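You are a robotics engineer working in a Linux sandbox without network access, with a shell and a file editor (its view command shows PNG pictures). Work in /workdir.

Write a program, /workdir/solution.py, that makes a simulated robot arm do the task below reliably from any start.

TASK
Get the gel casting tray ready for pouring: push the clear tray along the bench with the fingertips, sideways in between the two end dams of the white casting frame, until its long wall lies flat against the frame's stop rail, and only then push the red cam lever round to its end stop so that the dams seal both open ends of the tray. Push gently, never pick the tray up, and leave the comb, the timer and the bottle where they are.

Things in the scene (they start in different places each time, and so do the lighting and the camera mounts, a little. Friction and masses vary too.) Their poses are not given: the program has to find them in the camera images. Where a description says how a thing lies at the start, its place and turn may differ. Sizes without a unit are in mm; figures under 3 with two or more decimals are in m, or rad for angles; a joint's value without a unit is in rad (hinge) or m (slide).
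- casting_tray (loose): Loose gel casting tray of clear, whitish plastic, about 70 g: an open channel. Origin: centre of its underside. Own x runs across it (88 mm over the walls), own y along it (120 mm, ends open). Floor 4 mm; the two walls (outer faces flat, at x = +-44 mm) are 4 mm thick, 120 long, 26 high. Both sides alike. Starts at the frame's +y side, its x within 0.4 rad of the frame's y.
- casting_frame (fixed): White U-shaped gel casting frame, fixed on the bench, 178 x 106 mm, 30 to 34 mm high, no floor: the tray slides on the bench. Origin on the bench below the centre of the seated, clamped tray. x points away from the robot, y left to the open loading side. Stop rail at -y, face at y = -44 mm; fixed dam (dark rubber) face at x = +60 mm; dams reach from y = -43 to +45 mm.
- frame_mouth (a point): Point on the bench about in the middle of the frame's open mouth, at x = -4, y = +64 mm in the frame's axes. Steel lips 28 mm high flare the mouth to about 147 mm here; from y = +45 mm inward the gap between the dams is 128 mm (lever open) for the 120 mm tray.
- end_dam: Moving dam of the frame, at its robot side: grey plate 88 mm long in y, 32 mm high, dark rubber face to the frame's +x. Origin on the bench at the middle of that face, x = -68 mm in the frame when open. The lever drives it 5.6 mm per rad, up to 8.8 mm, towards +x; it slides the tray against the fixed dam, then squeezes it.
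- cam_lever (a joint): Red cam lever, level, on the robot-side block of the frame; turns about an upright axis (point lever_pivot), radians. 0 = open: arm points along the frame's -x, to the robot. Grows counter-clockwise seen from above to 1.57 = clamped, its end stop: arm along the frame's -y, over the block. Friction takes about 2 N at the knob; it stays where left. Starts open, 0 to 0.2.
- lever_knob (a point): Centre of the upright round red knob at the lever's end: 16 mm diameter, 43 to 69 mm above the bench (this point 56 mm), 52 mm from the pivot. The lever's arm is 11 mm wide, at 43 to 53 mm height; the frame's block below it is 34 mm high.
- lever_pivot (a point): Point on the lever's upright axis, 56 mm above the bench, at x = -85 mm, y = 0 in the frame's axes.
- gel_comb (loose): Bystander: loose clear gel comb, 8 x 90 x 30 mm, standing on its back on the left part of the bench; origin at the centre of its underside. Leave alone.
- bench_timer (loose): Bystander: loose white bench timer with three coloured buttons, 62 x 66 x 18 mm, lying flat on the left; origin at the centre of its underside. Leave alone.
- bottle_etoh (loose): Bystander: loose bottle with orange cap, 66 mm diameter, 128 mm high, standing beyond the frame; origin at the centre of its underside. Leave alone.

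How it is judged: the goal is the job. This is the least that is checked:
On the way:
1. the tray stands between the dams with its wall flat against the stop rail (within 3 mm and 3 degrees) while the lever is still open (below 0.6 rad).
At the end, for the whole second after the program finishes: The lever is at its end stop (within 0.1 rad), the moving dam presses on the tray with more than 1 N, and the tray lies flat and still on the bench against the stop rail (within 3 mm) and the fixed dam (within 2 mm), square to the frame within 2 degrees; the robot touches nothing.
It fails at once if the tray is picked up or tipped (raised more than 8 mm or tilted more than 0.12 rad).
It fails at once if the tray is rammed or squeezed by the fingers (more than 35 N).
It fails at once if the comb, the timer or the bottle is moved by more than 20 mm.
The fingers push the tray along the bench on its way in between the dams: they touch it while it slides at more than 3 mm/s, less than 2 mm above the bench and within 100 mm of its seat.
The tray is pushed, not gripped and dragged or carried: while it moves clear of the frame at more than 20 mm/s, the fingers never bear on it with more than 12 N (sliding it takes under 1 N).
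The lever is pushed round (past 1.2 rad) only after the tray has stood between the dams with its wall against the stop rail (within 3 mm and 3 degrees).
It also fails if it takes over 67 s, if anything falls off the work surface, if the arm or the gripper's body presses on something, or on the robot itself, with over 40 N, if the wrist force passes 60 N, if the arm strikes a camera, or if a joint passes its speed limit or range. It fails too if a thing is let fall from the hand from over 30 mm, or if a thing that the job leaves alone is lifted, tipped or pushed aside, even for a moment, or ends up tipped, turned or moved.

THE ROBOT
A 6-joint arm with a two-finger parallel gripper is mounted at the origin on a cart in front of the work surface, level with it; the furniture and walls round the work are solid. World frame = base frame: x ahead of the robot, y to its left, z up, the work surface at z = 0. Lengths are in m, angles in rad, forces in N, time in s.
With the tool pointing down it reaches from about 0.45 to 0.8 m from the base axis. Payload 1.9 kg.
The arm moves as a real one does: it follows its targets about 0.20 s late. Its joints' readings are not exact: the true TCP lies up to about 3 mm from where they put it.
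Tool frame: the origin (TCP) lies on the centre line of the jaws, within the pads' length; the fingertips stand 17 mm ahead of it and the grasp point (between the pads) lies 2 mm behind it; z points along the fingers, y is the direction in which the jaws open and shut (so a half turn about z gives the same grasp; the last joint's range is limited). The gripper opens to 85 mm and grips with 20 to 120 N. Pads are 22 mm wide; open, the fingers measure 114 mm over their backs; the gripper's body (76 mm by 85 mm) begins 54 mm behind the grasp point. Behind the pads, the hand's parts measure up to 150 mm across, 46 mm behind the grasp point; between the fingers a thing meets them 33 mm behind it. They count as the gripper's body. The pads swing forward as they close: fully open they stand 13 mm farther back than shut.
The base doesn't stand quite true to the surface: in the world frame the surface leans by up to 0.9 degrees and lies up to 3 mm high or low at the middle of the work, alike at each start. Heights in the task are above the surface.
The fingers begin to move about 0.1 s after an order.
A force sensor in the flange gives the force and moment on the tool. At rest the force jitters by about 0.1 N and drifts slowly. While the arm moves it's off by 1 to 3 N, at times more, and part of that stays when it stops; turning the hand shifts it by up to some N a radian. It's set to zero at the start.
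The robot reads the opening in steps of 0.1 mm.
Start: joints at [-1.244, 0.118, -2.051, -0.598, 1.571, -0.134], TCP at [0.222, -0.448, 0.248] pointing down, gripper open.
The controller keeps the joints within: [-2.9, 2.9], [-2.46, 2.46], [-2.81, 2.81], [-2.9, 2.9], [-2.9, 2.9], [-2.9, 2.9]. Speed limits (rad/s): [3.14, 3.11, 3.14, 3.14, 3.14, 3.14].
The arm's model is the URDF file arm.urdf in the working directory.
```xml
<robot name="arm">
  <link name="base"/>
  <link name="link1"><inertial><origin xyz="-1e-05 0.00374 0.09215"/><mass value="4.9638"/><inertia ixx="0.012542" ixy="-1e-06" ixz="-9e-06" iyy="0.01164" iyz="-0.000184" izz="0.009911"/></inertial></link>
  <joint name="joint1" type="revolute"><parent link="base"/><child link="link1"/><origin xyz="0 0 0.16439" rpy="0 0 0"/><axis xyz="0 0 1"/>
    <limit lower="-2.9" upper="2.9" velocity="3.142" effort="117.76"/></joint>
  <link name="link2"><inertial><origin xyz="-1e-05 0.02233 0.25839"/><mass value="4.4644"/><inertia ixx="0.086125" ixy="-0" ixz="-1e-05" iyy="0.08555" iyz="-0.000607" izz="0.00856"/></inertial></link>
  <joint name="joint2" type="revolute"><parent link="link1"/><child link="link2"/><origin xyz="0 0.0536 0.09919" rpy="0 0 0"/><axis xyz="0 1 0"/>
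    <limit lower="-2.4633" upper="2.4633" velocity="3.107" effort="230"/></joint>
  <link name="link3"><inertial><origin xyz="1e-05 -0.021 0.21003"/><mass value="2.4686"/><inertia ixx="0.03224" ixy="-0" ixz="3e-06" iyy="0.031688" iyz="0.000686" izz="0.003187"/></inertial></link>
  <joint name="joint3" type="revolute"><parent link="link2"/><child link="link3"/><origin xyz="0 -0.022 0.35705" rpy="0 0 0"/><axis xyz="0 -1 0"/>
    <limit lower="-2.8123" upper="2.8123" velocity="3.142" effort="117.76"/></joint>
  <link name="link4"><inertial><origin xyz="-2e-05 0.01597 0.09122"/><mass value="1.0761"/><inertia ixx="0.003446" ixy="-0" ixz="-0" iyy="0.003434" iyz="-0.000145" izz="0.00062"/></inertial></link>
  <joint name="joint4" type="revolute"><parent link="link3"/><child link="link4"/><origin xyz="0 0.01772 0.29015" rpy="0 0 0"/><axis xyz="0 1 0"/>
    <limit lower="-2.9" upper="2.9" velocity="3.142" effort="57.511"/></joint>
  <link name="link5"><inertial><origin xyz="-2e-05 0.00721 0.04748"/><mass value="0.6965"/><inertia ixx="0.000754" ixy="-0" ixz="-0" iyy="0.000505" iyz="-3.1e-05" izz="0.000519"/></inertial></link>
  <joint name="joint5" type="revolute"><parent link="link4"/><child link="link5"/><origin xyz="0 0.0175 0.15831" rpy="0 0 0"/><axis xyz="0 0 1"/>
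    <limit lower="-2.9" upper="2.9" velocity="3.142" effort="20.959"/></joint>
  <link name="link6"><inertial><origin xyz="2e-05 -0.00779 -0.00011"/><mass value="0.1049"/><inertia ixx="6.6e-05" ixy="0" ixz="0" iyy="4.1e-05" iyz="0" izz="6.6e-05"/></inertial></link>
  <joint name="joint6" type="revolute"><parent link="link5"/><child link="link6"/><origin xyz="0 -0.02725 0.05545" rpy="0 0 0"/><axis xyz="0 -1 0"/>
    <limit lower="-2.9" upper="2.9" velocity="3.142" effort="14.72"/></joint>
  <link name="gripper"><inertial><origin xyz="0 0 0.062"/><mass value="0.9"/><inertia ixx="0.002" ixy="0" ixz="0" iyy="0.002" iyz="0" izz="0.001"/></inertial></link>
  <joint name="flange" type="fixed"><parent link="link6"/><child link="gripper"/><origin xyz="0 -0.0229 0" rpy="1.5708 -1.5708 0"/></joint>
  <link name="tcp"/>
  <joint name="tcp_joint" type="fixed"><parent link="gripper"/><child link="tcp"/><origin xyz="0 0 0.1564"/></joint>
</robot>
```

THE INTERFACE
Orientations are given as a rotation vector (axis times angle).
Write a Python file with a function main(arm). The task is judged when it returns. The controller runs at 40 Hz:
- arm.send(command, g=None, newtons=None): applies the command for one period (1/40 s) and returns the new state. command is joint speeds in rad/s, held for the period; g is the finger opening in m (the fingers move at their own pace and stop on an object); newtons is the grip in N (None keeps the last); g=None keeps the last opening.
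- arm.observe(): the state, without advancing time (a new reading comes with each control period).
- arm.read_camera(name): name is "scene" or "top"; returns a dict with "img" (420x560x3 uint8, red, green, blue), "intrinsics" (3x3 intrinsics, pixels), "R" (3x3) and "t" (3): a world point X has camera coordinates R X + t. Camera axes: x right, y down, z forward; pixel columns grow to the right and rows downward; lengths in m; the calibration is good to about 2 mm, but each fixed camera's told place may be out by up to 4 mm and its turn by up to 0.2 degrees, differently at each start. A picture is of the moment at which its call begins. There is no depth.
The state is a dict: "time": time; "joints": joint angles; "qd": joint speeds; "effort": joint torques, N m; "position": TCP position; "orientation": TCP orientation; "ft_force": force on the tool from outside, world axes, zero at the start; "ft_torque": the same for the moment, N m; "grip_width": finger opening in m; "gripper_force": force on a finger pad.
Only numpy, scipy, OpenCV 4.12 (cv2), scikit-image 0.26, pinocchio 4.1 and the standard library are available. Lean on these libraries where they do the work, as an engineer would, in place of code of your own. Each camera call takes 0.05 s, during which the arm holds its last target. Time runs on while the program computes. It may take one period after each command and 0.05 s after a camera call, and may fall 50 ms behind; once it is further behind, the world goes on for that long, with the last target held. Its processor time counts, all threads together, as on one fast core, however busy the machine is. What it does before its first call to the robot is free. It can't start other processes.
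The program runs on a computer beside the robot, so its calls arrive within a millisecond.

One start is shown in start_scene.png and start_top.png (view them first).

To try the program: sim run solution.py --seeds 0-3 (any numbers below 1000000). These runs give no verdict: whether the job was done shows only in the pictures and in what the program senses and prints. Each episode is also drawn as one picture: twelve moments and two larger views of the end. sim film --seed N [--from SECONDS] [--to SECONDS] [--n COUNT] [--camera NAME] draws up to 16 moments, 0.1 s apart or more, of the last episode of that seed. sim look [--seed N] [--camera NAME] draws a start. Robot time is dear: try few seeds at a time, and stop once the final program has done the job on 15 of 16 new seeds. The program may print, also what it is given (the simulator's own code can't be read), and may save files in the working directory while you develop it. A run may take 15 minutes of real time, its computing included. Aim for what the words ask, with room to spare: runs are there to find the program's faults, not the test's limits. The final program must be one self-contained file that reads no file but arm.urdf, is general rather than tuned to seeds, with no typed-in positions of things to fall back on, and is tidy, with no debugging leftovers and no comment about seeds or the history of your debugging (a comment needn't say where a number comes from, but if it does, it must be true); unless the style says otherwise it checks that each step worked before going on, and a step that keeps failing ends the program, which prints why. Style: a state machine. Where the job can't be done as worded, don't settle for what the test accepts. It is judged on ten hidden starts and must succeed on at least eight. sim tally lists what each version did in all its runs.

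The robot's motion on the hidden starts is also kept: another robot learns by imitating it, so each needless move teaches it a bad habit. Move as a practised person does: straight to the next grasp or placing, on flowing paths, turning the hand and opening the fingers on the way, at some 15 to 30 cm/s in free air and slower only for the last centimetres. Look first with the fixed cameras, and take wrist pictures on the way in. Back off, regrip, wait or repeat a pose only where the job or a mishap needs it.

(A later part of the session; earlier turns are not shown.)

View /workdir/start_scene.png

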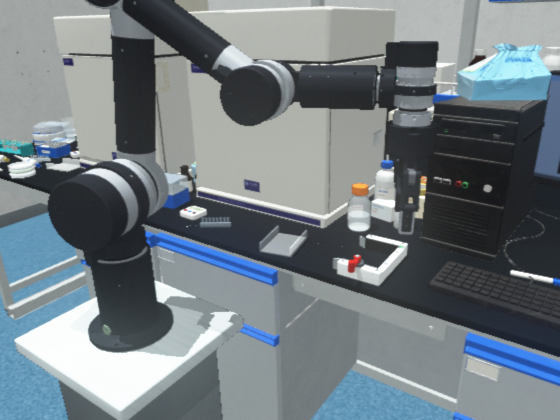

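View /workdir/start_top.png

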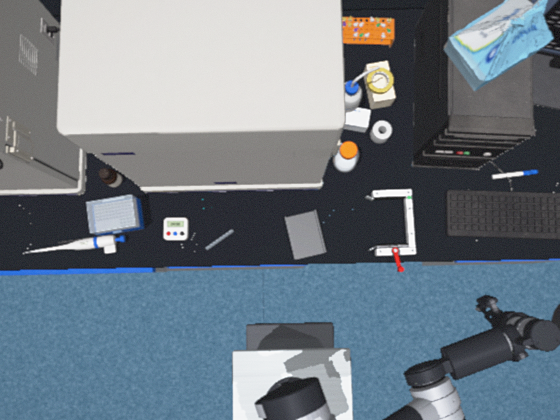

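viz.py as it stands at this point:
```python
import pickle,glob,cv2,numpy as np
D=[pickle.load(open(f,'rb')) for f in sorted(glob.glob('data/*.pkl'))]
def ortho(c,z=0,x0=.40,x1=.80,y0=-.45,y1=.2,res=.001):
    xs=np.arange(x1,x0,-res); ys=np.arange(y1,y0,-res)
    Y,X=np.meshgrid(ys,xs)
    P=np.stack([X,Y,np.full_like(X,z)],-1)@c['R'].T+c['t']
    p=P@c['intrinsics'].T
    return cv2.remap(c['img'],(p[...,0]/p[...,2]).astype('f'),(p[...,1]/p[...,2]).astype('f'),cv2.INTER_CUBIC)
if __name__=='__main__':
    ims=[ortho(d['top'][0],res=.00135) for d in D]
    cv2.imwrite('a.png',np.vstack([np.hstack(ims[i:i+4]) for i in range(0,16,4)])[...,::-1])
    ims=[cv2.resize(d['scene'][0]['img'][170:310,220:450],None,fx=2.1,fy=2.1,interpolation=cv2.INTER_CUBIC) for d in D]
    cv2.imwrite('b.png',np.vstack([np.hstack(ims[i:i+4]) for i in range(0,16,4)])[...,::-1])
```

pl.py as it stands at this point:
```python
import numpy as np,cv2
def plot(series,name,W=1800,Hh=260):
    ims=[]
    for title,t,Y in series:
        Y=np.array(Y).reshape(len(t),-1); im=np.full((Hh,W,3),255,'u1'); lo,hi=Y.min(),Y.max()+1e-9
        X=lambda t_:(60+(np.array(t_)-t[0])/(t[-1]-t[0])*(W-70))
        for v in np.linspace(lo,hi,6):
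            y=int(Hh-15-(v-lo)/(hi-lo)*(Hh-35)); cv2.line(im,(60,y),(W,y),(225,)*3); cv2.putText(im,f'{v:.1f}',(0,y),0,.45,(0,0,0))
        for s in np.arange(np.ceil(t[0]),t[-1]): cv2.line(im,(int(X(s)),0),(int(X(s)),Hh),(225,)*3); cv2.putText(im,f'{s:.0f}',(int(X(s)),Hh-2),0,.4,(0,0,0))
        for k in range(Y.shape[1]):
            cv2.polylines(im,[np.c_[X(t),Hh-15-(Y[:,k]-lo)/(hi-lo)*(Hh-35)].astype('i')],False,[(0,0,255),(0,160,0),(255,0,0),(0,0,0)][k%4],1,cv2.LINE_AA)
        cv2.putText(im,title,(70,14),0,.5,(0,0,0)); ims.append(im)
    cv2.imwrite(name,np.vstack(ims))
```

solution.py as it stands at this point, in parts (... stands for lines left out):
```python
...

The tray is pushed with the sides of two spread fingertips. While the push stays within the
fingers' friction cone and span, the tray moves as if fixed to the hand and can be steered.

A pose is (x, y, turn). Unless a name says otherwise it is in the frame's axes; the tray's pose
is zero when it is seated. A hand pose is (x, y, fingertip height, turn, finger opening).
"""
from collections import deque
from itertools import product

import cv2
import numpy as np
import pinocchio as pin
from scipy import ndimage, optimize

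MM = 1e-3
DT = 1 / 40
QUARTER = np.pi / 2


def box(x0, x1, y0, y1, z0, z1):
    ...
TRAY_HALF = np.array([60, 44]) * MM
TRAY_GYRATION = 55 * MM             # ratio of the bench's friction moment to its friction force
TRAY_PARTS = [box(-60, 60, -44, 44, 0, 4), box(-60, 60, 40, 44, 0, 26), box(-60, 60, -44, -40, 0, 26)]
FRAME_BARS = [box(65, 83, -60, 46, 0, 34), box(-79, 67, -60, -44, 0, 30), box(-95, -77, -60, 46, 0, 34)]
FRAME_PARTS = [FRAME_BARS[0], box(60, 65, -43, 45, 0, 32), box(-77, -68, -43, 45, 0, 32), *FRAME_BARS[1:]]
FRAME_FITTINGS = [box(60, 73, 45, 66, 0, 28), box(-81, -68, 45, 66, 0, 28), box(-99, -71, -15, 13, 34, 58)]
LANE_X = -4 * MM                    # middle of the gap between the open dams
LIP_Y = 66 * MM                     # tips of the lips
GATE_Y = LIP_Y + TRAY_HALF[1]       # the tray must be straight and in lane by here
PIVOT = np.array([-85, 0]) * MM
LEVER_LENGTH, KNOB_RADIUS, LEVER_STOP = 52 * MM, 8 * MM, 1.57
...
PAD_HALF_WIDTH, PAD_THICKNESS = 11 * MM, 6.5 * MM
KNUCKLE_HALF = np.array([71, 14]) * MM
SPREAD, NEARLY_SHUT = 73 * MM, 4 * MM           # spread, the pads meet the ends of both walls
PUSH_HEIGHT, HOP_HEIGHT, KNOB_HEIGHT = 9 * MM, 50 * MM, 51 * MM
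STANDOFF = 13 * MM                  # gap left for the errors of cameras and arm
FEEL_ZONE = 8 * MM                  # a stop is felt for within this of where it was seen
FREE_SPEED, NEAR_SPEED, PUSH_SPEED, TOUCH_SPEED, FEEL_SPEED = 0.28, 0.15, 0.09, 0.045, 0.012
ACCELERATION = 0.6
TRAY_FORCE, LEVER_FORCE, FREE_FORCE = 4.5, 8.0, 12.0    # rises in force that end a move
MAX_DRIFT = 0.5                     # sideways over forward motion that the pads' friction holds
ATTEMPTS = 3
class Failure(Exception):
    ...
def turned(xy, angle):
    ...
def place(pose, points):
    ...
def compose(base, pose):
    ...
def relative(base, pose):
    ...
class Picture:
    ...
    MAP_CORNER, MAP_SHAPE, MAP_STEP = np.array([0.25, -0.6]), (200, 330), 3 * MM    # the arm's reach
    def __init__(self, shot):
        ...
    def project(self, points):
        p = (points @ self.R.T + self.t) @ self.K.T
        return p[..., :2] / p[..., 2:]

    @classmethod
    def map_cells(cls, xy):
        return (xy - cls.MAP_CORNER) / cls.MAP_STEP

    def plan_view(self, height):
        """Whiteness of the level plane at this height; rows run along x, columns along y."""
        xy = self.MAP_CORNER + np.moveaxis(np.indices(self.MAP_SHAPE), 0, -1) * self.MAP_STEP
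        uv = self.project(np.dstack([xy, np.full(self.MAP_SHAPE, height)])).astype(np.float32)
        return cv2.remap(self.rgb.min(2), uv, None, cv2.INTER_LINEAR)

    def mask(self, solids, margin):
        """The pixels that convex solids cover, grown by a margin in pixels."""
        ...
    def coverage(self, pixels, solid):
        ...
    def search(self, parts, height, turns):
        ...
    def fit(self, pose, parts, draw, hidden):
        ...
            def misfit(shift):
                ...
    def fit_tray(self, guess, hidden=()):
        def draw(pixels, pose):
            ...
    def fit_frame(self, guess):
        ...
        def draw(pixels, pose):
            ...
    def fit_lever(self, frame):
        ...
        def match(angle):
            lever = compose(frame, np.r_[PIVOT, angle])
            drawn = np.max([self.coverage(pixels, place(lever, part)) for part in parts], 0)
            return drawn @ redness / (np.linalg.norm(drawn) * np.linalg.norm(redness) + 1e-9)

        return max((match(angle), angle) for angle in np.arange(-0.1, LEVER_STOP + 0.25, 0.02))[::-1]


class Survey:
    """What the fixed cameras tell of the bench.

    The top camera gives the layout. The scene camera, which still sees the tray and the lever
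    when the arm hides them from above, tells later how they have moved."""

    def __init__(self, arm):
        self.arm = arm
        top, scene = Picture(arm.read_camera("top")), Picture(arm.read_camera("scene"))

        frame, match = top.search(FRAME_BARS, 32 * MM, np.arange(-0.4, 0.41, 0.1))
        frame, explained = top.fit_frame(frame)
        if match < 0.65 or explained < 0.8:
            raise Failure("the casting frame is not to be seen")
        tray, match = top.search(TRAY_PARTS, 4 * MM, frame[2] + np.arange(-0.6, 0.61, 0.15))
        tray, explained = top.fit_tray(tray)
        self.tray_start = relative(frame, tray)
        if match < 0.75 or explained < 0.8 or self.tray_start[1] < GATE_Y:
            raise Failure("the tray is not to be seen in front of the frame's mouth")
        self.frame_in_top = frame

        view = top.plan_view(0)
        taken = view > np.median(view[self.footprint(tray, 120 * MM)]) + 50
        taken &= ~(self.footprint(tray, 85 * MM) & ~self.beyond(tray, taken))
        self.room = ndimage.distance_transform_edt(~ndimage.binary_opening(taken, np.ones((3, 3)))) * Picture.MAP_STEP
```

```bash
cd /workdir; python3 - <<'E'
s=open('solution.py').read()
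s=s[:s.index('class Survey:')]
s=s.replace('''    def plan_view(self, height):
        """Whiteness of the level plane at this height; rows run along x, columns along y."""
''','''    def plan_view(self, height, blanked=()):
        """Whiteness of the level plane at this height; rows run along x, columns along y."""
''').replace("cv2.remap(self.rgb.min(2), uv, None, cv2.INTER_LINEAR)","cv2.remap(self.rgb.min(2) * ~self.mask(blanked, 2), uv, None, cv2.INTER_LINEAR)")
s=s.replace("from scipy import ndimage, optimize","from scipy import integrate, interpolate, ndimage, optimize")
s+='''class Survey:
    """What the fixed cameras tell of the bench.

    The top camera gives the layout. The scene camera, which still sees the tray and the lever
    when the arm hides them from above, tells later where they have gone."""

    def __init__(self, arm):
        self.arm = arm
        top, scene = Picture(arm.read_camera("top")), Picture(arm.read_camera("scene"))

        frame, match = top.search(FRAME_BARS, 32 * MM, np.arange(-0.4, 0.41, 0.1))
        frame, explained = top.fit_frame(frame)
        if match < 0.65 or explained < 0.8:
            raise Failure("the casting frame is not to be seen")
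        tray, match = top.search(TRAY_PARTS, 4 * MM, frame[2] + np.arange(-0.6, 0.61, 0.15))
        tray, explained = top.fit_tray(tray)
        self.tray_start = relative(frame, tray)
        if match < 0.75 or explained < 0.8 or self.tray_start[1] < GATE_Y:
            raise Failure("the tray is not to be seen in front of the frame's mouth")

        # Signed distance from the dark, free bench to whatever else stands on it.
        tray_solids = [place(tray, part) for part in TRAY_PARTS]
        frame_solids = [place(frame, part) for part in FRAME_PARTS + FRAME_FITTINGS]
        bench = np.median(top.rgb.min(2)[top.mask(tray_solids, 6) & ~top.mask(tray_solids, 2)])
        taken = ndimage.binary_opening(top.plan_view(0, tray_solids + frame_solids) > bench + 45, np.ones((3, 3)))
        self.room_map = ndimage.distance_transform_edt(~taken) - ndimage.distance_transform_edt(taken)
        self.frame_in_top = frame

        # The cameras disagree by some mm. Noting how much, at the frame and at the tray, lets
        # later scene pictures be read in the top camera's terms.
        self.frame_in_scene, frame_explained = scene.fit_frame(frame)
        tray_in_scene, tray_explained = scene.fit_tray(tray)
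        if min(frame_explained, tray_explained) < 0.6:
            raise Failure("the scene camera does not see the tray and the frame")
        self.frame_in_scene[2] = frame[2]
        self.tray_shift = (relative(self.frame_in_scene, tray_in_scene) - self.tray_start) * [1, 1, 0]

        # Across the scene camera's line of sight the two are equally good, so split the difference.
        across = turned(frame[:2] - scene.eye[:2], QUARTER)
        across /= np.linalg.norm(across)
        disagreement = (self.frame_in_scene - frame + tray_in_scene - tray)[:2] / 2
        self.frame_in_world = frame + np.r_[across * (disagreement @ across) / 2, 0]

    def room(self, xy):
        """Distance from points to the nearest thing on the bench other than tray and frame."""
        cells = Picture.map_cells(place(self.frame_in_top, xy))
        return ndimage.map_coordinates(self.room_map, np.moveaxis(cells, -1, 0), order=1) * Picture.MAP_STEP

    def find_tray(self, guess, hand_pose):
        x, y, height, turn, opening = hand_pose
        hand = compose(self.frame_in_scene, np.array([x, y, turn]))
        hidden = [place(self.frame_in_scene, part) for part in FRAME_PARTS + FRAME_FITTINGS]
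        hidden.append(place(self.frame_in_scene, box(-145, -77, -20, 8, 43, 69)))       # the open lever
        hidden += [place(hand, box(-11, 11, -5, 5, 0, 40) + [0, side * (opening / 2 + 4 * MM), height])
                   for side in (-1, 1)]
        shift = self.tray_shift * guess[1] / self.tray_start[1]
        scene = Picture(self.arm.read_camera("scene"))
        tray, explained = scene.fit_tray(compose(self.frame_in_scene, guess + shift), hidden)
        if explained < 0.6:
            raise Failure("the tray is not to be seen where it was pushed")
        return relative(self.frame_in_scene, tray) - shift

    def find_lever(self):
        angle, match = Picture(self.arm.read_camera("scene")).fit_lever(self.frame_in_scene)
        if match < 0.6:
            raise Failure("the lever is not to be seen")
        return angle


# ---------------------------------------------------------------------------------------------
# Planning the pushes

class Push:
    """The easiest push on the tray's long wall from any of some starts into the frame's lane.

    path: tray poses. inset: how far the hand keeps to the robot's side of the wall's middle, with
    the far finger drawn in, where it would come too near to something. cost: up to 1, the tray
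    follows the hand with a margin and nothing is touched."""

    SPAN = SPREAD / 2 + PAD_THICKNESS - 10 * MM
    CLEARANCE = 6 * MM

    def __init__(self, starts, room, start_costs=0.0):
        starts = np.atleast_2d(starts)
        bulges, insets = np.linspace(-0.3, 0.3, 21), np.array([0, 5, 10, 15]) * MM
        u = np.linspace(0, 1, 11)

        # Paths, by start and bulge: the turn fades out while the tray drifts evenly into the lane.
        x0, y0, turn0 = starts.T[:, :, None, None]
        run = np.maximum(y0 - GATE_Y, 20 * MM)
        turn = turn0 * (1 - u) + bulges[:, None] * 4 * u * (1 - u)
        x = x0 + run * integrate.cumulative_trapezoid(np.tan(turn), u, initial=0)
        x += (LANE_X - x[..., -1:]) * u
        xy = np.stack(np.broadcast_arrays(x, y0 - run * u), -1)

        # The force lies along the tray's motion, and must cross the wall between the fingers.
        step = turned(np.diff(xy, axis=2), -(turn[..., 1:] + turn[..., :-1]) / 2)
        ahead = np.maximum(-step[..., 1], 1e-6)
        drift = step[..., 0] / ahead
        crossing = -TRAY_GYRATION ** 2 * np.diff(turn) / ahead - TRAY_HALF[1] * drift

        costs = []
        for inset in insets:
            strain = np.maximum(np.abs(drift) / MAX_DRIFT, np.abs(crossing + inset) / (self.SPAN - inset))
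            knuckle = [KNUCKLE_HALF[0] - inset, TRAY_HALF[1] + PAD_HALF_WIDTH + KNUCKLE_HALF[1]]
            nearest = np.min([room(xy + turned(point, turn)).min(-1) for point in (TRAY_HALF, knuckle)], 0)
            crowding = np.maximum(self.CLEARANCE - nearest, 0)
            costs.append(strain.max(-1) + crowding / (10 * MM) + inset / (200 * MM))
        totals = np.array(costs) + np.reshape(start_costs, (-1, 1))
        i, self.start, j = np.unravel_index(totals.argmin(), totals.shape)
        self.cost, self.inset = costs[i][self.start, j], insets[i]
        self.path = np.c_[xy[self.start, j], turn[self.start, j]]

    def hand_pose(self, tray, gap=0.0, height=PUSH_HEIGHT):
        xy = place(tray, [-self.inset, TRAY_HALF[1] + PAD_HALF_WIDTH + gap])
        return np.r_[xy, height, tray[2] - QUARTER, SPREAD - 2 * self.inset]


def plan_line_up(tray, room):
    """The tray's path for a push on its near end that best sets up the push in, and that push."""
    u = np.linspace(0, 1, 11)
    paths, costs = [], []
    for length, curvature in product(np.arange(10, 111, 10) * MM, (-7, -3.5, 0, 3.5, 7)):
        turn = tray[2] + curvature * length * u
        xy = tray[:2] + integrate.cumulative_trapezoid(turned([length, 0], turn), u, axis=0, initial=0)
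        front_corners = [xy + turned(TRAY_HALF * [side, -1], turn) for side in (-1, 1)]
        if np.min(front_corners, (0, 1))[1] > LIP_Y + 4 * MM:
            paths.append(np.c_[xy, turn])
            costs.append(length / (150 * MM) + abs(curvature) / 70)
    if not paths:
        raise Failure("the tray is askew and too near the lips to be lined up")
    push = Push([path[-1] for path in paths], room, costs)
    return paths[push.start], push


# ---------------------------------------------------------------------------------------------
# Motion

def line(poses, speed, force):
    """Legs through hand poses, each with its top speed and the rise in force that stops it."""
    poses = np.atleast_2d(poses)
    return np.c_[poses, np.tile([speed, force], (len(poses), 1))]


def curve(controls, speed):
    """Legs in free air along the Bezier curve of these control poses."""
    bezier = interpolate.BPoly(np.array(controls)[:, None], [0, 1])
    return line(bezier(np.linspace(0, 1, 41)[1:]), speed, FREE_FORCE)


def at_height(pose, height):
    return np.r_[pose[:2], height, pose[3:]]


class Hand:
    """The gripper, pointing down, moved in the frame's axes."""

    LENGTH_PER_UNIT = np.array([1, 1, 1, 0.1, 1.2])     # how turning and opening count as travel
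    MAX_JOINT_SPEED = 2.0

    def __init__(self, arm, model, frame):
        self.arm, self.frame = arm, frame
        self.model, self.data, self.tcp = model, model.createData(), model.getFrameId("tcp")
        self.state = arm.observe()
        self.joints = np.array(self.state["joints"])
        self.pose = self.measured_pose()

    @staticmethod
    def tip_length(opening):
        return (17 - 13 * (opening / (85 * MM)) ** 2) * MM

    def measured_pose(self):
        x, y, z = self.state["position"]
        axes = pin.exp3(np.asarray(self.state["orientation"]))
        x, y, turn = relative(self.frame, np.array([x, y, np.arctan2(axes[1, 0], axes[0, 0])]))
        opening = np.clip(self.state["grip_width"], 0, 85 * MM)
        return np.array([x, y, z - self.tip_length(opening), turn, opening])

    def step(self, pose):
        x, y, turn = compose(self.frame, pose[[0, 1, 3]])
        position = np.array([x, y, pose[2] + self.tip_length(pose[4])])
        axes = pin.rpy.rpyToMatrix(np.pi, 0, turn)
        joints = self.joints.copy()
        for _ in range(3):
            jacobian = pin.computeFrameJacobian(self.model, self.data, joints, self.tcp, pin.LOCAL_WORLD_ALIGNED)
            now = pin.updateFramePlacement(self.model, self.data, self.tcp)
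            joints += np.linalg.solve(jacobian, np.r_[position - now.translation, pin.log3(axes @ now.rotation.T)])
        if np.any(np.abs(joints) > self.model.upperPositionLimit - 0.03):
            raise Failure("the next pose is out of the arm's reach")
        speeds = (joints - self.joints) / DT
        speeds /= max(1, np.abs(speeds).max() / self.MAX_JOINT_SPEED)
        self.state = self.arm.send(speeds, pose[4])
        self.joints += speeds * DT
        self.pose = pose

    def timed(self, legs):
        """Poses and force limits, one per period, of one flowing move along the legs."""
        rows = np.vstack([np.r_[self.pose, 0, FREE_FORCE], *legs])
        knots = np.r_[0, np.cumsum(np.linalg.norm(np.diff(rows[:, :5], axis=0) * self.LENGTH_PER_UNIT, axis=1) + 1e-9)]
        way = np.linspace(0, knots[-1], 1000)
        squared = rows[np.searchsorted(knots, way), 5] ** 2
        squared[-1] = 0
        gain = 2 * ACCELERATION * way
        speed = np.sqrt(np.minimum(np.minimum.accumulate(squared - gain) + gain,
                                   np.minimum.accumulate((squared + gain)[::-1])[::-1] - gain).clip(1e-8))
        times = np.r_[0, np.cumsum(2 * np.diff(way) / (speed[1:] + speed[:-1]))]
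        way = np.interp(np.arange(0, times[-1] + 3 * DT, DT), times, way)
        poses = np.column_stack([np.interp(way, knots, column) for column in rows[:, :5].T])
        return ndimage.gaussian_filter1d(poses, 2, axis=0, mode="nearest"), rows[np.searchsorted(knots, way), 6]

    def move(self, *legs):
        """Follow the legs. If something resists, stop there and return True."""
        first = np.array(self.state["ft_force"])
        recent = deque([first], maxlen=30)      # the sensor's zero wanders, so rises are what count
        for pose, limit in zip(*self.timed(legs)):
            self.step(pose)
            force = np.array(self.state["ft_force"])
            if np.linalg.norm(force - np.median(recent, 0)) > limit or np.linalg.norm(force - first) > limit + 10:
                # The arm lags: draw the target back to where the hand is, or it would press on.
                contact = np.r_[self.measured_pose()[:4], pose[4]]
                for _ in range(3):
                    self.step(contact)
                return True
            recent.append(force)
        return False

    def move_freely(self, *legs):
        if self.move(*legs):
            raise Failure("the hand met something in its way")

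    def settle(self):
        for _ in range(8):
            self.step(self.pose)


# ---------------------------------------------------------------------------------------------
# The job

class Job:
    """The state machine. Each state does one step, checks it and returns the next state."""

    def __init__(self, arm):
        self.arm = arm
        self.model = pin.buildModelFromUrdf("arm.urdf")
        self.survey = self.hand = None
        self.tray = None            # the tray's pose, as last seen
        self.lever = 0.0            # the lever's angle, at least
        self.pivot = PIVOT          # where the hand finds the lever's axis

    def run(self):
        state, visits = self.locate, Counter()
        while state:
            visits[state] += 1
            if visits[state] > ATTEMPTS:
                raise Failure(f"{state.__name__} did not work in {ATTEMPTS} attempts")
            state = state()

    def reach(self, target):
        """Legs to a hand pose beside the tray, coming down on it from above."""
        here, above = self.hand.pose, at_height(target, HOP_HEIGHT)
        distance = np.linalg.norm((target - here)[:2])
        if here[2] > 2 * HOP_HEIGHT:
            controls = [here, (2 * here + target) / 3, at_height(target, 2.5 * HOP_HEIGHT), above]
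            return np.vstack([curve(controls, FREE_SPEED), line(target, PUSH_SPEED, FREE_FORCE)])
        if distance < STANDOFF and abs(target[3] - here[3]) < 0.15:
            return line(target, PUSH_SPEED, FREE_FORCE)
        controls = [here, at_height(here, 2 * HOP_HEIGHT), at_height(target, 2 * HOP_HEIGHT), above]
        return np.vstack([curve(controls, NEAR_SPEED), line(target, PUSH_SPEED, FREE_FORCE)])

    def choose_push(self, limit=1.0):
        return self.push_in if Push(self.tray, self.survey.room).cost <= limit else self.line_up

    def locate(self):
        self.survey = Survey(self.arm)
        self.hand = Hand(self.arm, self.model, self.survey.frame_in_world)
        self.tray = self.survey.tray_start
        return self.choose_push()

    def line_up(self):
        """Push the tray lengthwise, by the ends of its walls, towards the frame's lane."""
        def at_end(tray, gap=0.0):
            return np.r_[place(tray, [-TRAY_HALF[0] - PAD_HALF_WIDTH - gap, 0]), PUSH_HEIGHT, tray[2], SPREAD]

        path, push = plan_line_up(self.tray, self.survey.room)
        released, beside = at_end(path[-1], STANDOFF), push.hand_pose(path[-1], STANDOFF, HOP_HEIGHT)
        lifted = at_height(released, 35 * MM)
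        self.hand.move_freely(
            self.reach(at_end(path[0], STANDOFF)),
            line(at_end(path[0]), TOUCH_SPEED, FREE_FORCE),
            line([at_end(tray) for tray in path[1:]], 1.5 * TOUCH_SPEED, FREE_FORCE))
        self.hand.move_freely(
            curve([self.hand.pose, released, released, lifted], NEAR_SPEED),
            curve([lifted, at_height(released, 1.4 * HOP_HEIGHT), at_height(beside, 1.3 * HOP_HEIGHT), beside], FREE_SPEED))
        self.tray = self.survey.find_tray(path[-1], self.hand.measured_pose())
        return self.choose_push(1.3)

    def push_in(self):
        """Steer the tray through the mouth and on until the stop rail is felt."""
        push = Push(self.tray, self.survey.room)

        def in_lane(y):
            return push.hand_pose(np.array([LANE_X, min(y, push.path[-1, 1]), 0]))

        resisted = self.hand.move(
            self.reach(push.hand_pose(push.path[0], STANDOFF)),
            line(push.hand_pose(push.path[0]), TOUCH_SPEED, FREE_FORCE),
            line([push.hand_pose(tray) for tray in push.path[1:]], PUSH_SPEED, TRAY_FORCE),
            line(in_lane(GATE_Y - 30 * MM), TOUCH_SPEED, TRAY_FORCE),
            line(in_lane(FEEL_ZONE + 5 * MM), PUSH_SPEED, TRAY_FORCE),
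            line(in_lane(-1.5 * FEEL_ZONE), FEEL_SPEED, TRAY_FORCE))

        x, y, _, turn, _ = self.hand.pose
        felt = compose(np.array([x, y, turn + QUARTER]), np.array([push.inset, -TRAY_HALF[1] - PAD_HALF_WIDTH, 0]))
        at_rail = resisted and abs(felt[1]) < 1.5 * FEEL_ZONE
        self.tray = self.survey.find_tray(np.array([LANE_X, 0, 0]) if at_rail else felt, self.hand.pose)
        if at_rail and seated(self.tray):
            self.pivot = PIVOT + [0, felt[1]]
            return self.clamp
        if self.tray[1] < GATE_Y - 30 * MM:
            self.tray[0] = LANE_X           # between the dams, which hide its ends
        self.hand.move_freely(line(push.hand_pose(felt, STANDOFF / 2), TOUCH_SPEED, FREE_FORCE))
        return self.choose_push(1.3)

    def clamp(self):
        """Push the knob round, turning the hand with it, until the end stop is felt."""
        def behind_knob(angle, gap=0.0):
            xy = self.pivot + turned([-LEVER_LENGTH, KNOB_RADIUS + PAD_HALF_WIDTH + gap], angle)
            return np.r_[xy, KNOB_HEIGHT, angle - QUARTER, NEARLY_SHUT]

        here, start = self.hand.pose, behind_knob(self.lever, STANDOFF)
        if here[2] < HOP_HEIGHT:
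            back = here + [0, STANDOFF, 0, 0, 0]
            lifted = at_height(back, 40 * MM)
            approach = [curve([here, back, lifted], NEAR_SPEED),
                        curve([lifted, at_height(back, 60 * MM), behind_knob(self.lever, 55 * MM), start], FREE_SPEED)]
        else:
            approach = [curve([here, at_height(start, here[2]), at_height(start, here[2]), start], NEAR_SPEED)]
        zone = FEEL_ZONE / LEVER_LENGTH
        slow_from = max(self.lever, LEVER_STOP - 1.3 * zone)
        resisted = self.hand.move(
            *approach,
            line(behind_knob(self.lever), TOUCH_SPEED, FREE_FORCE),
            line([behind_knob(a) for a in np.linspace(self.lever, slow_from, 20)], PUSH_SPEED, LEVER_FORCE),
            line([behind_knob(a) for a in np.linspace(slow_from, LEVER_STOP + 1.5 * zone, 8)], FEEL_SPEED, LEVER_FORCE))

        here = self.hand.pose
        back = here + np.r_[turned([-STANDOFF, 0], here[3]), 0, 0, 0]
        self.hand.move_freely(curve([here, back, back, at_height(back, KNOB_HEIGHT + 70 * MM)], NEAR_SPEED))
        self.hand.settle()
        seen = self.survey.find_lever()
        if not resisted or seen < LEVER_STOP - 0.08:
            self.lever = np.clip(seen - 0.1, 0, LEVER_STOP)
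            return self.clamp
        return self.done

    def done(self):
        if not seated(self.survey.find_tray(np.zeros(3), self.hand.pose)):
            raise Failure("the lever is shut but the tray does not lie against the stop rail")
        print("done: the tray is seated and clamped")


def seated(tray):
    return tray[1] < 3 * MM and abs(tray[2]) < np.radians(3)


def main(arm):
    try:
        Job(arm).run()
    except Failure as failure:
        print("stopped:", failure)
'''
s=s.replace("from collections import deque","from collections import Counter, deque")
open('solution.py','w').write(s)
E
cat > t1.py <<'E'
from viz import D
import solution as S, numpy as np, time
np.set_printoptions(precision=1,suppress=True,linewidth=200)
class A:
    def __init__(s,d): s.d=d
    def read_camera(s,n): return s.d[n][0]
of=S.Picture.fit; ex=[]
def fit(s,*a):
    r=of(s,*a); ex.append(round(r[1],2)); return r
S.Picture.fit=fit
for i,d in enumerate(D):
    ex.clear(); t=time.process_time(); v=S.Survey(A(d)); t1=time.process_time(); p=S.Push(v.tray_start,v.room); t2=time.process_time()
    print(i,np.array(ex)*100,'tray',v.tray_start*1e3,'sc-top',(v.frame_in_scene-v.frame_in_top)*1e3,'shift',v.tray_shift*1e3,'cost %.2f inset %.0f t %.2f %.3f'%(p.cost,p.inset*1e3,t1-t,t2-t1),np.array(S.Picture(d['scene'][0]).fit_lever(v.frame_in_scene))*100,np.array(S.Picture(d['top'][0]).fit_lever(v.frame_in_top))*100,end=' ')
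    if p.cost>1:
        t=time.process_time();path,p=S.plan_line_up(v.tray_start,v.room); print('->',path[-1]*1e3,'%.2f %.0f %.3f'%(p.cost,p.inset*1e3,time.process_time()-t),end='')
    print()
E
OMP_NUM_THREADS=1 python3 t1.py
```

```text
0 [98. 99. 86. 95.] tray [ -10.2  157.8 -370.8] sc-top [ 5.5 -5.2  0. ] shift [5.1 4.  0. ] cost 1.18 inset 0 t 0.42 0.001 [12.  94.8] [14.  94.6] -> [   8.7  151.2 -300.8] 0.36 10 0.009
1 [98. 99. 96. 95.] tray [-72.  322.7 463.1] sc-top [-0.9 -2.3  0. ] shift [7.1 9.8 0. ] cost 0.63 inset 10 t 0.36 0.001 [12.  96.5] [14.  95.2] 
2 [98. 98. 96. 96.] tray [ -26.8  305.8 -325.5] sc-top [0.  5.1 0. ] shift [ 6.1  5.4 -0. ] cost 0.50 inset 10 t 0.39 0.001 [16.  94.7] [16.  94.4] 
3 [98. 98. 95. 95.] tray [ -49.1  250.6 -247.1] sc-top [-5.1  2.6  0. ] shift [ 6.  6. -0.] cost 0.89 inset 5 t 0.39 0.001 [ 8.  96.2] [10.  94.1] 
4 [98. 99. 96. 96.] tray [-11.2 237.2  44.9] sc-top [ 4.4 -0.3  0. ] shift [3.7 8.3 0. ] cost 0.07 inset 0 t 0.37 0.001 [14.  95.3] [16.  91.6] 
5 [97. 99. 91. 95.] tray [ -11.9  175.  -316.3] sc-top [3.4 0.2 0. ] shift [5.2 7.5 0. ] cost 0.79 inset 15 t 0.36 0.001 [ 2.  96.3] [ 4.  91.3] 
6 [98. 98. 97. 93.] tray [  2.1 210.  -37.3] sc-top [4.8 4.8 0. ] shift [5.  7.2 0. ] cost 0.09 inset 0 t 0.36 0.001 [14.  95.6] [18.  93.3] 
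7 [98. 99. 94. 95.] tray [-34.1 297.4 294.9] sc-top [-6.6 -2.5  0. ] shift [ 7.3  7.9 -0. ] cost 0.13 inset 0 t 0.35 0.001 [16.  95.4] [20.  92.5] 
8 [98. 99. 97. 96.] tray [   3.8  185.4 -148.9] sc-top [9.7 2.6 0. ] shift [4.5 7.3 0. ] cost 0.08 inset 5 t 0.38 0.001 [ 2.  96.2] [ 6.  92.1] 
9 [98. 99. 96. 96.] tray [-11.2 287.  197.5] sc-top [-0.6  1.7  0. ] shift [6.2 9.9 0. ] cost 0.18 inset 0 t 0.36 0.001 [ 0.  95.8] [ 4.  93.6] 
10 [98. 99. 96. 97.] tray [-35.3 187.5 143.2] sc-top [7.5 0.4 0. ] shift [3.8 7.4 0. ] cost 0.54 inset 0 t 0.36 0.001 [10.  96.3] [12.  92.4] 
11 [98. 99. 85. 96.] tray [ -67.5  156.9 -111. ] sc-top [ 1.3 -4.4  0. ] shift [3.7 6.2 0. ] cost 3.04 inset 0 t 0.36 0.001 [20.  95.1] [22.  93.9] -> [  -7.9  150.2 -111. ] 0.37 10 0.010
12 [98. 99. 97. 97.] tray [ -47.7  218.2 -299.8] sc-top [1.1 1.4 0. ] shift [ 5.1  6.5 -0. ] cost 1.16 inset 0 t 0.36 0.001 [18.  95.6] [22.  94.1] -> [ -8.3 211.9 -19.8] 0.10 0 0.011
13 [98. 99. 97. 96.] tray [ -68.1  286.5 -226. ] sc-top [-0.7 -0.1  0. ] shift [4.4 3.7 0. ] cost 0.89 inset 0 t 0.34 0.001 [22.  94.3] [22.  94.4] 
14 [98. 98. 97. 83.] tray [ 21.9 262.1 -21.9] sc-top [4.8 0.4 0. ] shift [ 6.9  7.6 -0. ] cost 0.27 inset 0 t 0.34 0.001 [10.  94.4] [14.  93.3] 
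15 [98. 99. 95. 97.] tray [-87.6 286.7 -44.7] sc-top [ 1.3 -7.4  0. ] shift [ 8.1  8.7 -0. ] cost 0.83 inset 15 t 0.38 0.001 [10.  95.9] [14.  94.8]
```

```bash
cd /workdir; python3 - <<'E'
s=open('solution.py').read()
s=s.replace("np.abs(crossing + inset) / (self.SPAN - inset))","(np.abs(crossing + inset) + inset) / self.SPAN)")
open('solution.py','w').write(s)
E
cat > dev.py <<'E'
import sys,os,pickle; sys.path.insert(0,'/workdir')
import numpy as np, solution as S
np.set_printoptions(precision=1,suppress=True,linewidth=200)
def instrument(arm):
    log=[]; pics=[]; cur=['']; jobs=[]
    st=S.Hand.step
    def step(s,p): st(s,p); log.append((cur[0],p,s.measured_pose(),s.state))
    S.Hand.step=step
    mv=S.Hand.move
    def move(s,*l):
        r=mv(s,*l)
        if r: print('  contact t=%.1f'%s.state['time'],s.pose*1e3)
        return r
    S.Hand.move=move
    for n in ('locate','line_up','push_in','clamp','done'):
        def w(s,f=getattr(S.Job,n),n=n):
            cur[0]=n; jobs.append(s); k=len(log); r=f(s)
            if len(log)>k:
                F=np.array([l[3]['ft_force'] for l in log[k:]]); print(n,'t=%.1f'%log[-1][3]['time'],'peak %.1f'%np.linalg.norm(F-np.median(F,0),axis=1).max())
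            elif n=='locate': p=S.Push(s.tray,s.survey.room); print('frame',s.survey.frame_in_world*1e3,'corr',(s.survey.frame_in_world-s.survey.frame_in_top)[:2]*1e3,'tray',s.tray*1e3,'cost %.2f inset %d'%(p.cost,p.inset*1e3),'shift',s.survey.tray_shift[:2]*1e3)
            return r
        w.__name__=n; setattr(S.Job,n,w)
    ft=S.Survey.find_tray
    def find(s,g,h): r=ft(s,g,h); print('  tray seen',r*1e3,'guess',g*1e3,'expl %.2f'%last[0]); return r
    S.Survey.find_tray=find
    last=[0]; of=S.Picture.fit
    def fit(s,*a): r=of(s,*a); last[0]=r[1]; return r
    S.Picture.fit=fit
    fl=S.Picture.fit_lever
    def fit_lever(s,f): r=fl(s,f); print('  lever %.2f match %.2f'%r); return r
    S.Picture.fit_lever=fit_lever
    class A:
        def send(s,*a): return arm.send(*a)
        def observe(s): return arm.observe()
        def read_camera(s,n): c=arm.read_camera(n); pics.append((cur[0],n,c,log[-1][2] if log else None)); return c
    def save():
        os.makedirs('runs',exist_ok=True); t=jobs[0].survey.tray_start; n='runs/%d_%d.pk'%(t[0]*1e3,t[1]*1e3)
        pickle.dump(dict(log=log,pics=pics),open(n,'wb')); print(n)
    return A(),save
def main(arm):
    a,save=instrument(arm); S.main(a); save()
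E
sim run dev.py --seeds 0,11 || sim run dev.py --seeds 10-11
```

```text
seed 0: ran (10.03 s, 0.31 s of it while the program computed)
  peaks (forces smoothed over 0.04 s; joint_speed as a share of its limit): {'wrist_N': 27.6, 'joint_speed': 0.24}
  printed:
    frame [ 530.7 -306.6  -59.5] corr [-0.2  0.6] tray [-72.  322.7 463.1] cost 0.71 inset 5 shift [7.1 9.8]
      contact t=7.1 [   -8.5   143.3     9.4 -1571.3    63. ]
      tray seen [ -3.4  89.7 -47.6] guess [-3.5 88.3 -0.5] expl 0.96
    push_in t=7.4 peak 15.9
      contact t=8.4 [   -0.9   141.2     9.6 -1600.1    73. ]
      tray seen [ -3.3  87.7 -79.6] guess [ -2.5  86.2 -29.3] expl 0.97
      contact t=8.7 [    0.2   141.4     9.8 -1598.9    73. ]
    stopped: the hand met something in its way
    runs/-71_322.pk
seed 11: ran (8.17 s, 0.28 s of it while the program computed)
  peaks (forces smoothed over 0.04 s; joint_speed as a share of its limit): {'wrist_N': 15.87, 'joint_speed': 0.32}
  printed:
    frame [ 519.6 -307.1  -54.2] corr [-0.2  0.4] tray [ -68.1  286.5 -226. ] cost 0.89 inset 0 shift [4.5 3.7]
      contact t=6.5 [   -3.5   145.      9.5 -1570.5    73. ]
      tray seen [ -6.7  87.7 -25.6] guess [-3.5 90.   0.3] expl 0.98
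      contact t=6.9 [   -2.6   145.      9.6 -1571.8    73. ]
    stopped: the hand met something in its way
    runs/-68_286.pk
seed 0 drawn, picture: /workdir/pics/film_20_0.png
seed 11 drawn, picture: /workdir/pics/film_20_11.png
2 run
```

```bash
cd /workdir; cat > a3.py <<'E'
import pickle,sys,solution as S; from pl import *
np.set_printoptions(precision=1,suppress=True,linewidth=200)
ims=[]
for n in sys.argv[1:]:
    E=pickle.load(open(n,'rb')); L=E['log']
    k=next(i for i,l in enumerate(L) if l[2][1]<.152 and l[2][2]<.02)
    for l in L[k:k+45]: print(round(l[3]['time'],2),l[1][:4]*1e3,l[2][:4]*1e3,l[3]['ft_force'],l[3]['ft_torque']*100)
    class A:
        def read_camera(s,n): return next(p[2] for p in E['pics'] if p[1]==n)
    v=S.Survey(A()); c=E['pics'][2][2]; P=S.Picture(c)
    u0,v0=P.project(S.place(v.frame_in_scene,[[0,.06,0]]))[0].astype(int)
    im=cv2.resize(c['img'][v0-45:v0+45,u0-55:u0+55],None,fx=8,fy=8,interpolation=cv2.INTER_CUBIC)
    for b in S.FRAME_PARTS+S.FRAME_FITTINGS[:2]:
        for p in (P.project(S.place(v.frame_in_scene,b))-[u0-55,v0-45]+.5)*8: cv2.circle(im,tuple(p.astype(int)),2,(0,255,0),-1)
    ims.append(im)
cv2.imwrite('a.png',np.hstack(ims)[...,::-1])
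E
python3 a3.py runs/-71_322.pk runs/-68_286.pk
```

View /workdir/a.png

```text
6.81 [   -9.    143.5     9.  -1570.8] [   -8.7   152.      9.5 -1571.4] [ 2.5 -1.1 -0.5] [ 0.5 -6.9 -0.4]
6.83 [   -9.    142.3     9.  -1570.8] [   -8.7   150.8     9.4 -1571.6] [ 2.6 -0.8 -0.3] [ 0.5 -8.7 -0.1]
6.86 [   -9.    141.2     9.  -1570.8] [   -8.7   149.7     9.5 -1571.6] [ 2.7 -0.6 -0.1] [ 1.5 -8.3  0.4]
6.88 [   -9.    140.1     9.  -1570.8] [   -8.6   148.5     9.5 -1571.5] [ 2.9 -0.4  0.2] [ 0.7 -7.7  0.5]
6.91 [   -9.    139.      9.  -1570.8] [   -8.6   147.4     9.5 -1571.4] [ 2.2 -0.2  0.3] [ 0.5 -9.   0.6]
6.93 [   -9.    137.8     9.  -1570.8] [   -8.6   146.3     9.5 -1571.3] [ 2.7 -0.4  0.3] [ 0.6 -9.2 -0.1]
6.96 [   -9.    136.6     9.  -1570.8] [   -8.6   145.1     9.5 -1571.4] [ 2.2 -0.9 -0. ] [ 0.1 -7.8 -0.8]
6.98 [   -9.    135.3     9.  -1570.8] [   -8.6   144.      9.5 -1571.4] [ 2.7 -0.3 -0.1] [ 16.2 -17.6  -2.5]
7.01 [   -9.    133.9     9.  -1570.8] [   -8.5   143.3     9.4 -1571.3] [ 6.4 10.6  0.6] [213.  -77.7 -38. ]
7.03 [   -8.5   143.3     9.4 -1571.3] [   -8.2   143.      9.5 -1571.1] [ 7.1 12.4  2.4] [248.4 -75.4 -45.2]
7.06 [   -8.5   143.3     9.4 -1571.3] [   -7.9   142.8     9.5 -1570.8] [ 7.3 14.1  2.6] [272.2 -88.6 -49.8]
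7.08 [   -8.5   143.3     9.4 -1571.3] [   -7.6   142.7     9.6 -1570.1] [ 8.1 13.7  0.8] [ 265.8 -101.6  -48. ]
7.16 [   -8.5   143.7     9.4 -1571.3] [   -7.5   142.7     9.6 -1569.7] [ 7.6 13.3  0.9] [250.3 -98.2 -44.5]
7.18 [   -8.5   144.1     9.4 -1571.3] [   -7.5   142.7     9.6 -1569.7] [ 7.4 13.3  0.9] [248.  -98.3 -44.1]
7.21 [   -8.5   144.6     9.4 -1571.3] [   -7.5   142.7     9.6 -1569.7] [ 7.5 13.2  0.9] [250.2 -98.1 -43.5]
7.23 [   -8.5   145.4     9.3 -1571.3] [   -7.5   142.7     9.6 -1569.7] [ 7.7 13.2  0.9] [250.  -98.8 -44.3]
7.26 [   -8.5   146.2     9.2 -1571.3] [   -7.5   142.7     9.6 -1570. ] [ 7.1 12.2  0.7] [233.1 -92.2 -41.9]
7.28 [   -8.5   147.1     9.2 -1571.3] [   -7.5   142.8     9.6 -1570.5] [ 6.7 10.3  0.7] [196.6 -80.1 -36. ]
7.31 [   -8.5   148.      9.1 -1571.3] [   -7.5   142.9     9.6 -1571.2] [6.  8.  0.5] [158.3 -64.9 -28.7]
7.33 [   -8.5   148.7     9.1 -1571.3] [   -7.5   143.      9.6 -1571.8] [5.  5.7 0.3] [119.8 -52.3 -21.8]
7.36 [   -8.5   149.2     9.  -1571.3] [   -7.4   143.2     9.6 -1572.1] [4.7 4.4 0.2] [ 98.5 -44.3 -18. ]
7.38 [   -8.5   149.5     9.  -1571.3] [   -7.4   143.3     9.6 -1572.5] [ 4.2  3.2 -0.2] [ 78.  -39.2 -14.8]
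7.41 [   -8.5   149.7     9.  -1571.3] [   -7.4   143.4     9.6 -1573. ] [ 3.5  2.  -0.3] [ 53.1 -30.5  -9.3]
7.43 [   -8.5   149.8     9.  -1571.3] [   -7.4   143.5     9.6 -1573.4] [ 3.3  0.6 -0.5] [ 28.9 -22.7  -5.6]
7.46 [   -8.3   150.      9.  -1572.3] [   -7.4   143.7     9.6 -1573.9] [ 2.9 -0.5 -0.4] [  6.2 -15.5  -2.2]
7.48 [   -8.1   150.1     9.  -1573.4] [   -7.5   143.9     9.5 -1574.3] [ 3.  -1.3 -0.2] [-6.  -9.5 -0. ]
7.51 [   -7.8   150.4     9.  -1575.2] [   -7.6   144.2     9.4 -1574.7] [ 2.7 -1.  -0.3] [-4.4 -9.4  0.5]
7.53 [   -7.3   150.9     9.  -1577.9] [   -7.8   144.7     9.2 -1575. ] [ 3.  -1.  -0.2] [ -3.9 -10.3   0.2]
7.56 [   -6.7   151.5     9.  -1581.4] [   -7.9   145.3     9.1 -1575.3] [ 3.  -1.  -0.2] [-3.8 -9.   0.2]
7.58 [   -6.    152.2     9.  -1585.7] [   -8.    146.      9.  -1575.7] [ 3.2 -1.1 -0.6] [-3.3 -8.8 -0. ]
7.61 [   -5.1   153.      9.  -1590.7] [   -8.    146.6     9.1 -1576.5] [ 2.7 -1.1 -0.6] [-3.4 -8.2  0.1]
7.63 [   -4.1   153.9     9.  -1596. ] [   -7.8   147.2     9.3 -1577.7] [ 2.9 -1.3 -0.3] [-4.1 -9.8  0.5]
7.66 [   -3.2   154.8     9.  -1601.4] [   -7.5   147.9     9.5 -1579.4] [ 2.8 -1.4 -0.2] [ -5.2 -10.8   0.4]
7.68 [   -2.3   155.5     9.  -1606.4] [   -7.4   148.7     9.6 -1581.6] [ 2.4 -1.4  0.3] [-4.6 -9.7  0.7]
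7.71 [   -1.6   156.      9.  -1610.7] [   -7.3   149.6     9.7 -1584.3] [ 2.7 -1.  -0.1] [-4.5 -9.4  0.1]
7.73 [   -1.    156.2     9.  -1613.9] [   -7.1   150.6     9.7 -1587.4] [ 2.4 -0.7 -0.3] [-2.4 -6.9 -0.3]
7.76 [   -0.6   156.      9.  -1616.1] [   -6.6   151.5     9.7 -1590.7] [ 2.4 -0.9  0. ] [-3.3 -7.   0.6]
7.78 [   -0.5   155.4     9.  -1617.4] [   -6.    152.4     9.8 -1594.3] [ 2.9 -0.5 -0.6] [-1.9 -7.9 -0.4]
7.81 [   -0.4   154.5     9.  -1618. ] [   -5.1   153.1    10.  -1597.6] [ 3.  -0.9 -0.5] [-3.4 -8.9 -0.2]
7.83 [   -0.4   153.5     9.  -1618.3] [   -4.1   153.6    10.2 -1600.8] [ 2.8 -0.9  0.1] [-2.4 -9.  -0.1]
7.86 [   -0.4   152.4     9.  -1618.4] [   -3.2   154.     10.4 -1603.5] [ 3.3 -1.2  0.6] [ -2.9 -11.2  -1.4]
7.88 [   -0.5   151.3     9.  -1618.4] [   -2.3   154.2    10.5 -1605.8] [ 3.  -1.   0.7] [ -2.8 -10.3  -0.6]
7.91 [   -0.5   150.2     9.  -1618.4] [   -1.7   154.2    10.5 -1607.8] [ 3.  -0.6  0.4] [ -2.  -11.7  -1.1]
7.93 [   -0.6   149.1     9.  -1618.3] [   -1.3   154.     10.3 -1609.4] [ 3.  -0.8 -0.1] [-3.9 -9.4 -0.2]
7.96 [   -0.7   148.      9.  -1618.2] [   -0.9   153.9    10.1 -1610.5] [ 2.6 -1.4 -0.2] [-5.  -8.2  0.3]
6.25 [   -4.    143.1     9.  -1570.8] [   -3.8   151.6     9.4 -1570.6] [-0.8  0.5 -0.2] [ 1.8  0.4 -0.7]
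6.28 [   -4.    142.      9.  -1570.8] [   -3.7   150.5     9.4 -1570.6] [-0.9  0.4  0.4] [ 2.1 -0.6 -1.1]
6.3 [   -4.    140.8     9.  -1570.8] [   -3.7   149.3     9.4 -1570.6] [-1.   0.4 -0.1] [ 1.6 -1.4 -0.7]
6.33 [   -4.    139.7     9.  -1570.8] [   -3.7   148.2     9.4 -1570.6] [ 0.2  0.8 -0.3] [ 14.6 -14.2   3.8]
6.35 [   -4.    138.6     9.  -1570.8] [   -3.6   147.1     9.4 -1570.5] [ 0.1  0.8 -0.2] [ 17.6 -17.6   4.6]
6.38 [   -4.    137.4     9.  -1570.8] [   -3.6   146.      9.5 -1570.4] [-1.5 -0.   0.2] [-1.1  0.9 -0.5]
6.4 [   -4.    136.2     9.  -1570.8] [   -3.5   145.      9.5 -1570.5] [2.5 7.9 0.5] [154.2 -59.7 -23.4]
6.42 [   -3.5   145.      9.5 -1570.5] [   -3.3   144.7     9.5 -1570.6] [ 2.6 16.4  4.1] [282.5 -42.4 -62.7]
6.45 [   -3.5   145.      9.5 -1570.5] [   -3.    144.6     9.5 -1570.7] [ 1.5 15.9  6.6] [271.7 -22.1 -61.1]
6.47 [   -3.5   145.      9.5 -1570.5] [   -2.7   144.5     9.6 -1570.3] [ 2.2 15.6  4.2] [270.4 -42.5 -60.2]
6.55 [   -3.5   145.4     9.5 -1570.5] [   -2.6   144.5     9.6 -1569.8] [ 2.9 15.5  4.6] [261.5 -52.5 -57.2]
6.58 [   -3.5   145.7     9.4 -1570.5] [   -2.6   144.5     9.6 -1569.8] [ 3.1 15.1  4.6] [259.  -51.7 -56.4]
6.6 [   -3.5   146.3     9.4 -1570.5] [   -2.6   144.5     9.6 -1569.9] [ 2.9 15.4  4.5] [260.4 -52.6 -57.5]
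6.62 [   -3.5   147.      9.3 -1570.5] [   -2.6   144.5     9.6 -1569.8] [ 2.9 15.4  4.6] [260.3 -51.7 -56.9]
6.65 [   -3.5   147.9     9.3 -1570.5] [   -2.6   144.5     9.6 -1569.8] [ 2.8 14.6  4.4] [247.7 -49.7 -54.3]
6.67 [   -3.5   148.8     9.2 -1570.5] [   -2.6   144.6     9.6 -1569.6] [ 2.5 12.1  3.9] [205.7 -43.2 -44.8]
6.7 [   -3.5   149.6     9.1 -1570.5] [   -2.5   144.7     9.6 -1569.8] [1.9 9.7 3.4] [160.6 -35.  -35. ]
6.72 [   -3.5   150.4     9.1 -1570.5] [   -2.5   144.8     9.6 -1570.3] [1.5 7.  3. ] [113.4 -25.  -25.2]
6.75 [   -3.5   150.9     9.  -1570.5] [   -2.5   144.8     9.6 -1570.9] [0.8 5.5 2.7] [ 87.4 -22.3 -19.1]
6.78 [   -3.5   151.2     9.  -1570.5] [   -2.6   144.9     9.6 -1571.4] [0.5 4.3 1.6] [ 66.1 -17.7 -14.7]
6.8 [   -3.5   151.4     9.  -1570.5] [   -2.6   145.      9.6 -1571.8] [-0.1  2.5  0.4] [ 38.  -11.3  -8.9]
6.83 [   -2.6   145.      9.6 -1571.8] [   -2.6   145.1     9.6 -1572.2] [-0.4  1.3 -0. ] [11.7 -3.9 -3.3]
6.85 [   -2.6   145.      9.6 -1571.8] [   -2.6   145.2     9.6 -1572.7] [-0.9  0.8 -0.2] [ 0.6  0.1 -0.6]
6.88 [   -2.6   145.      9.6 -1571.8] [   -2.6   145.3     9.6 -1573.3] [-0.9  1.1 -0.1] [ 1.9  0.4 -1.3]
```

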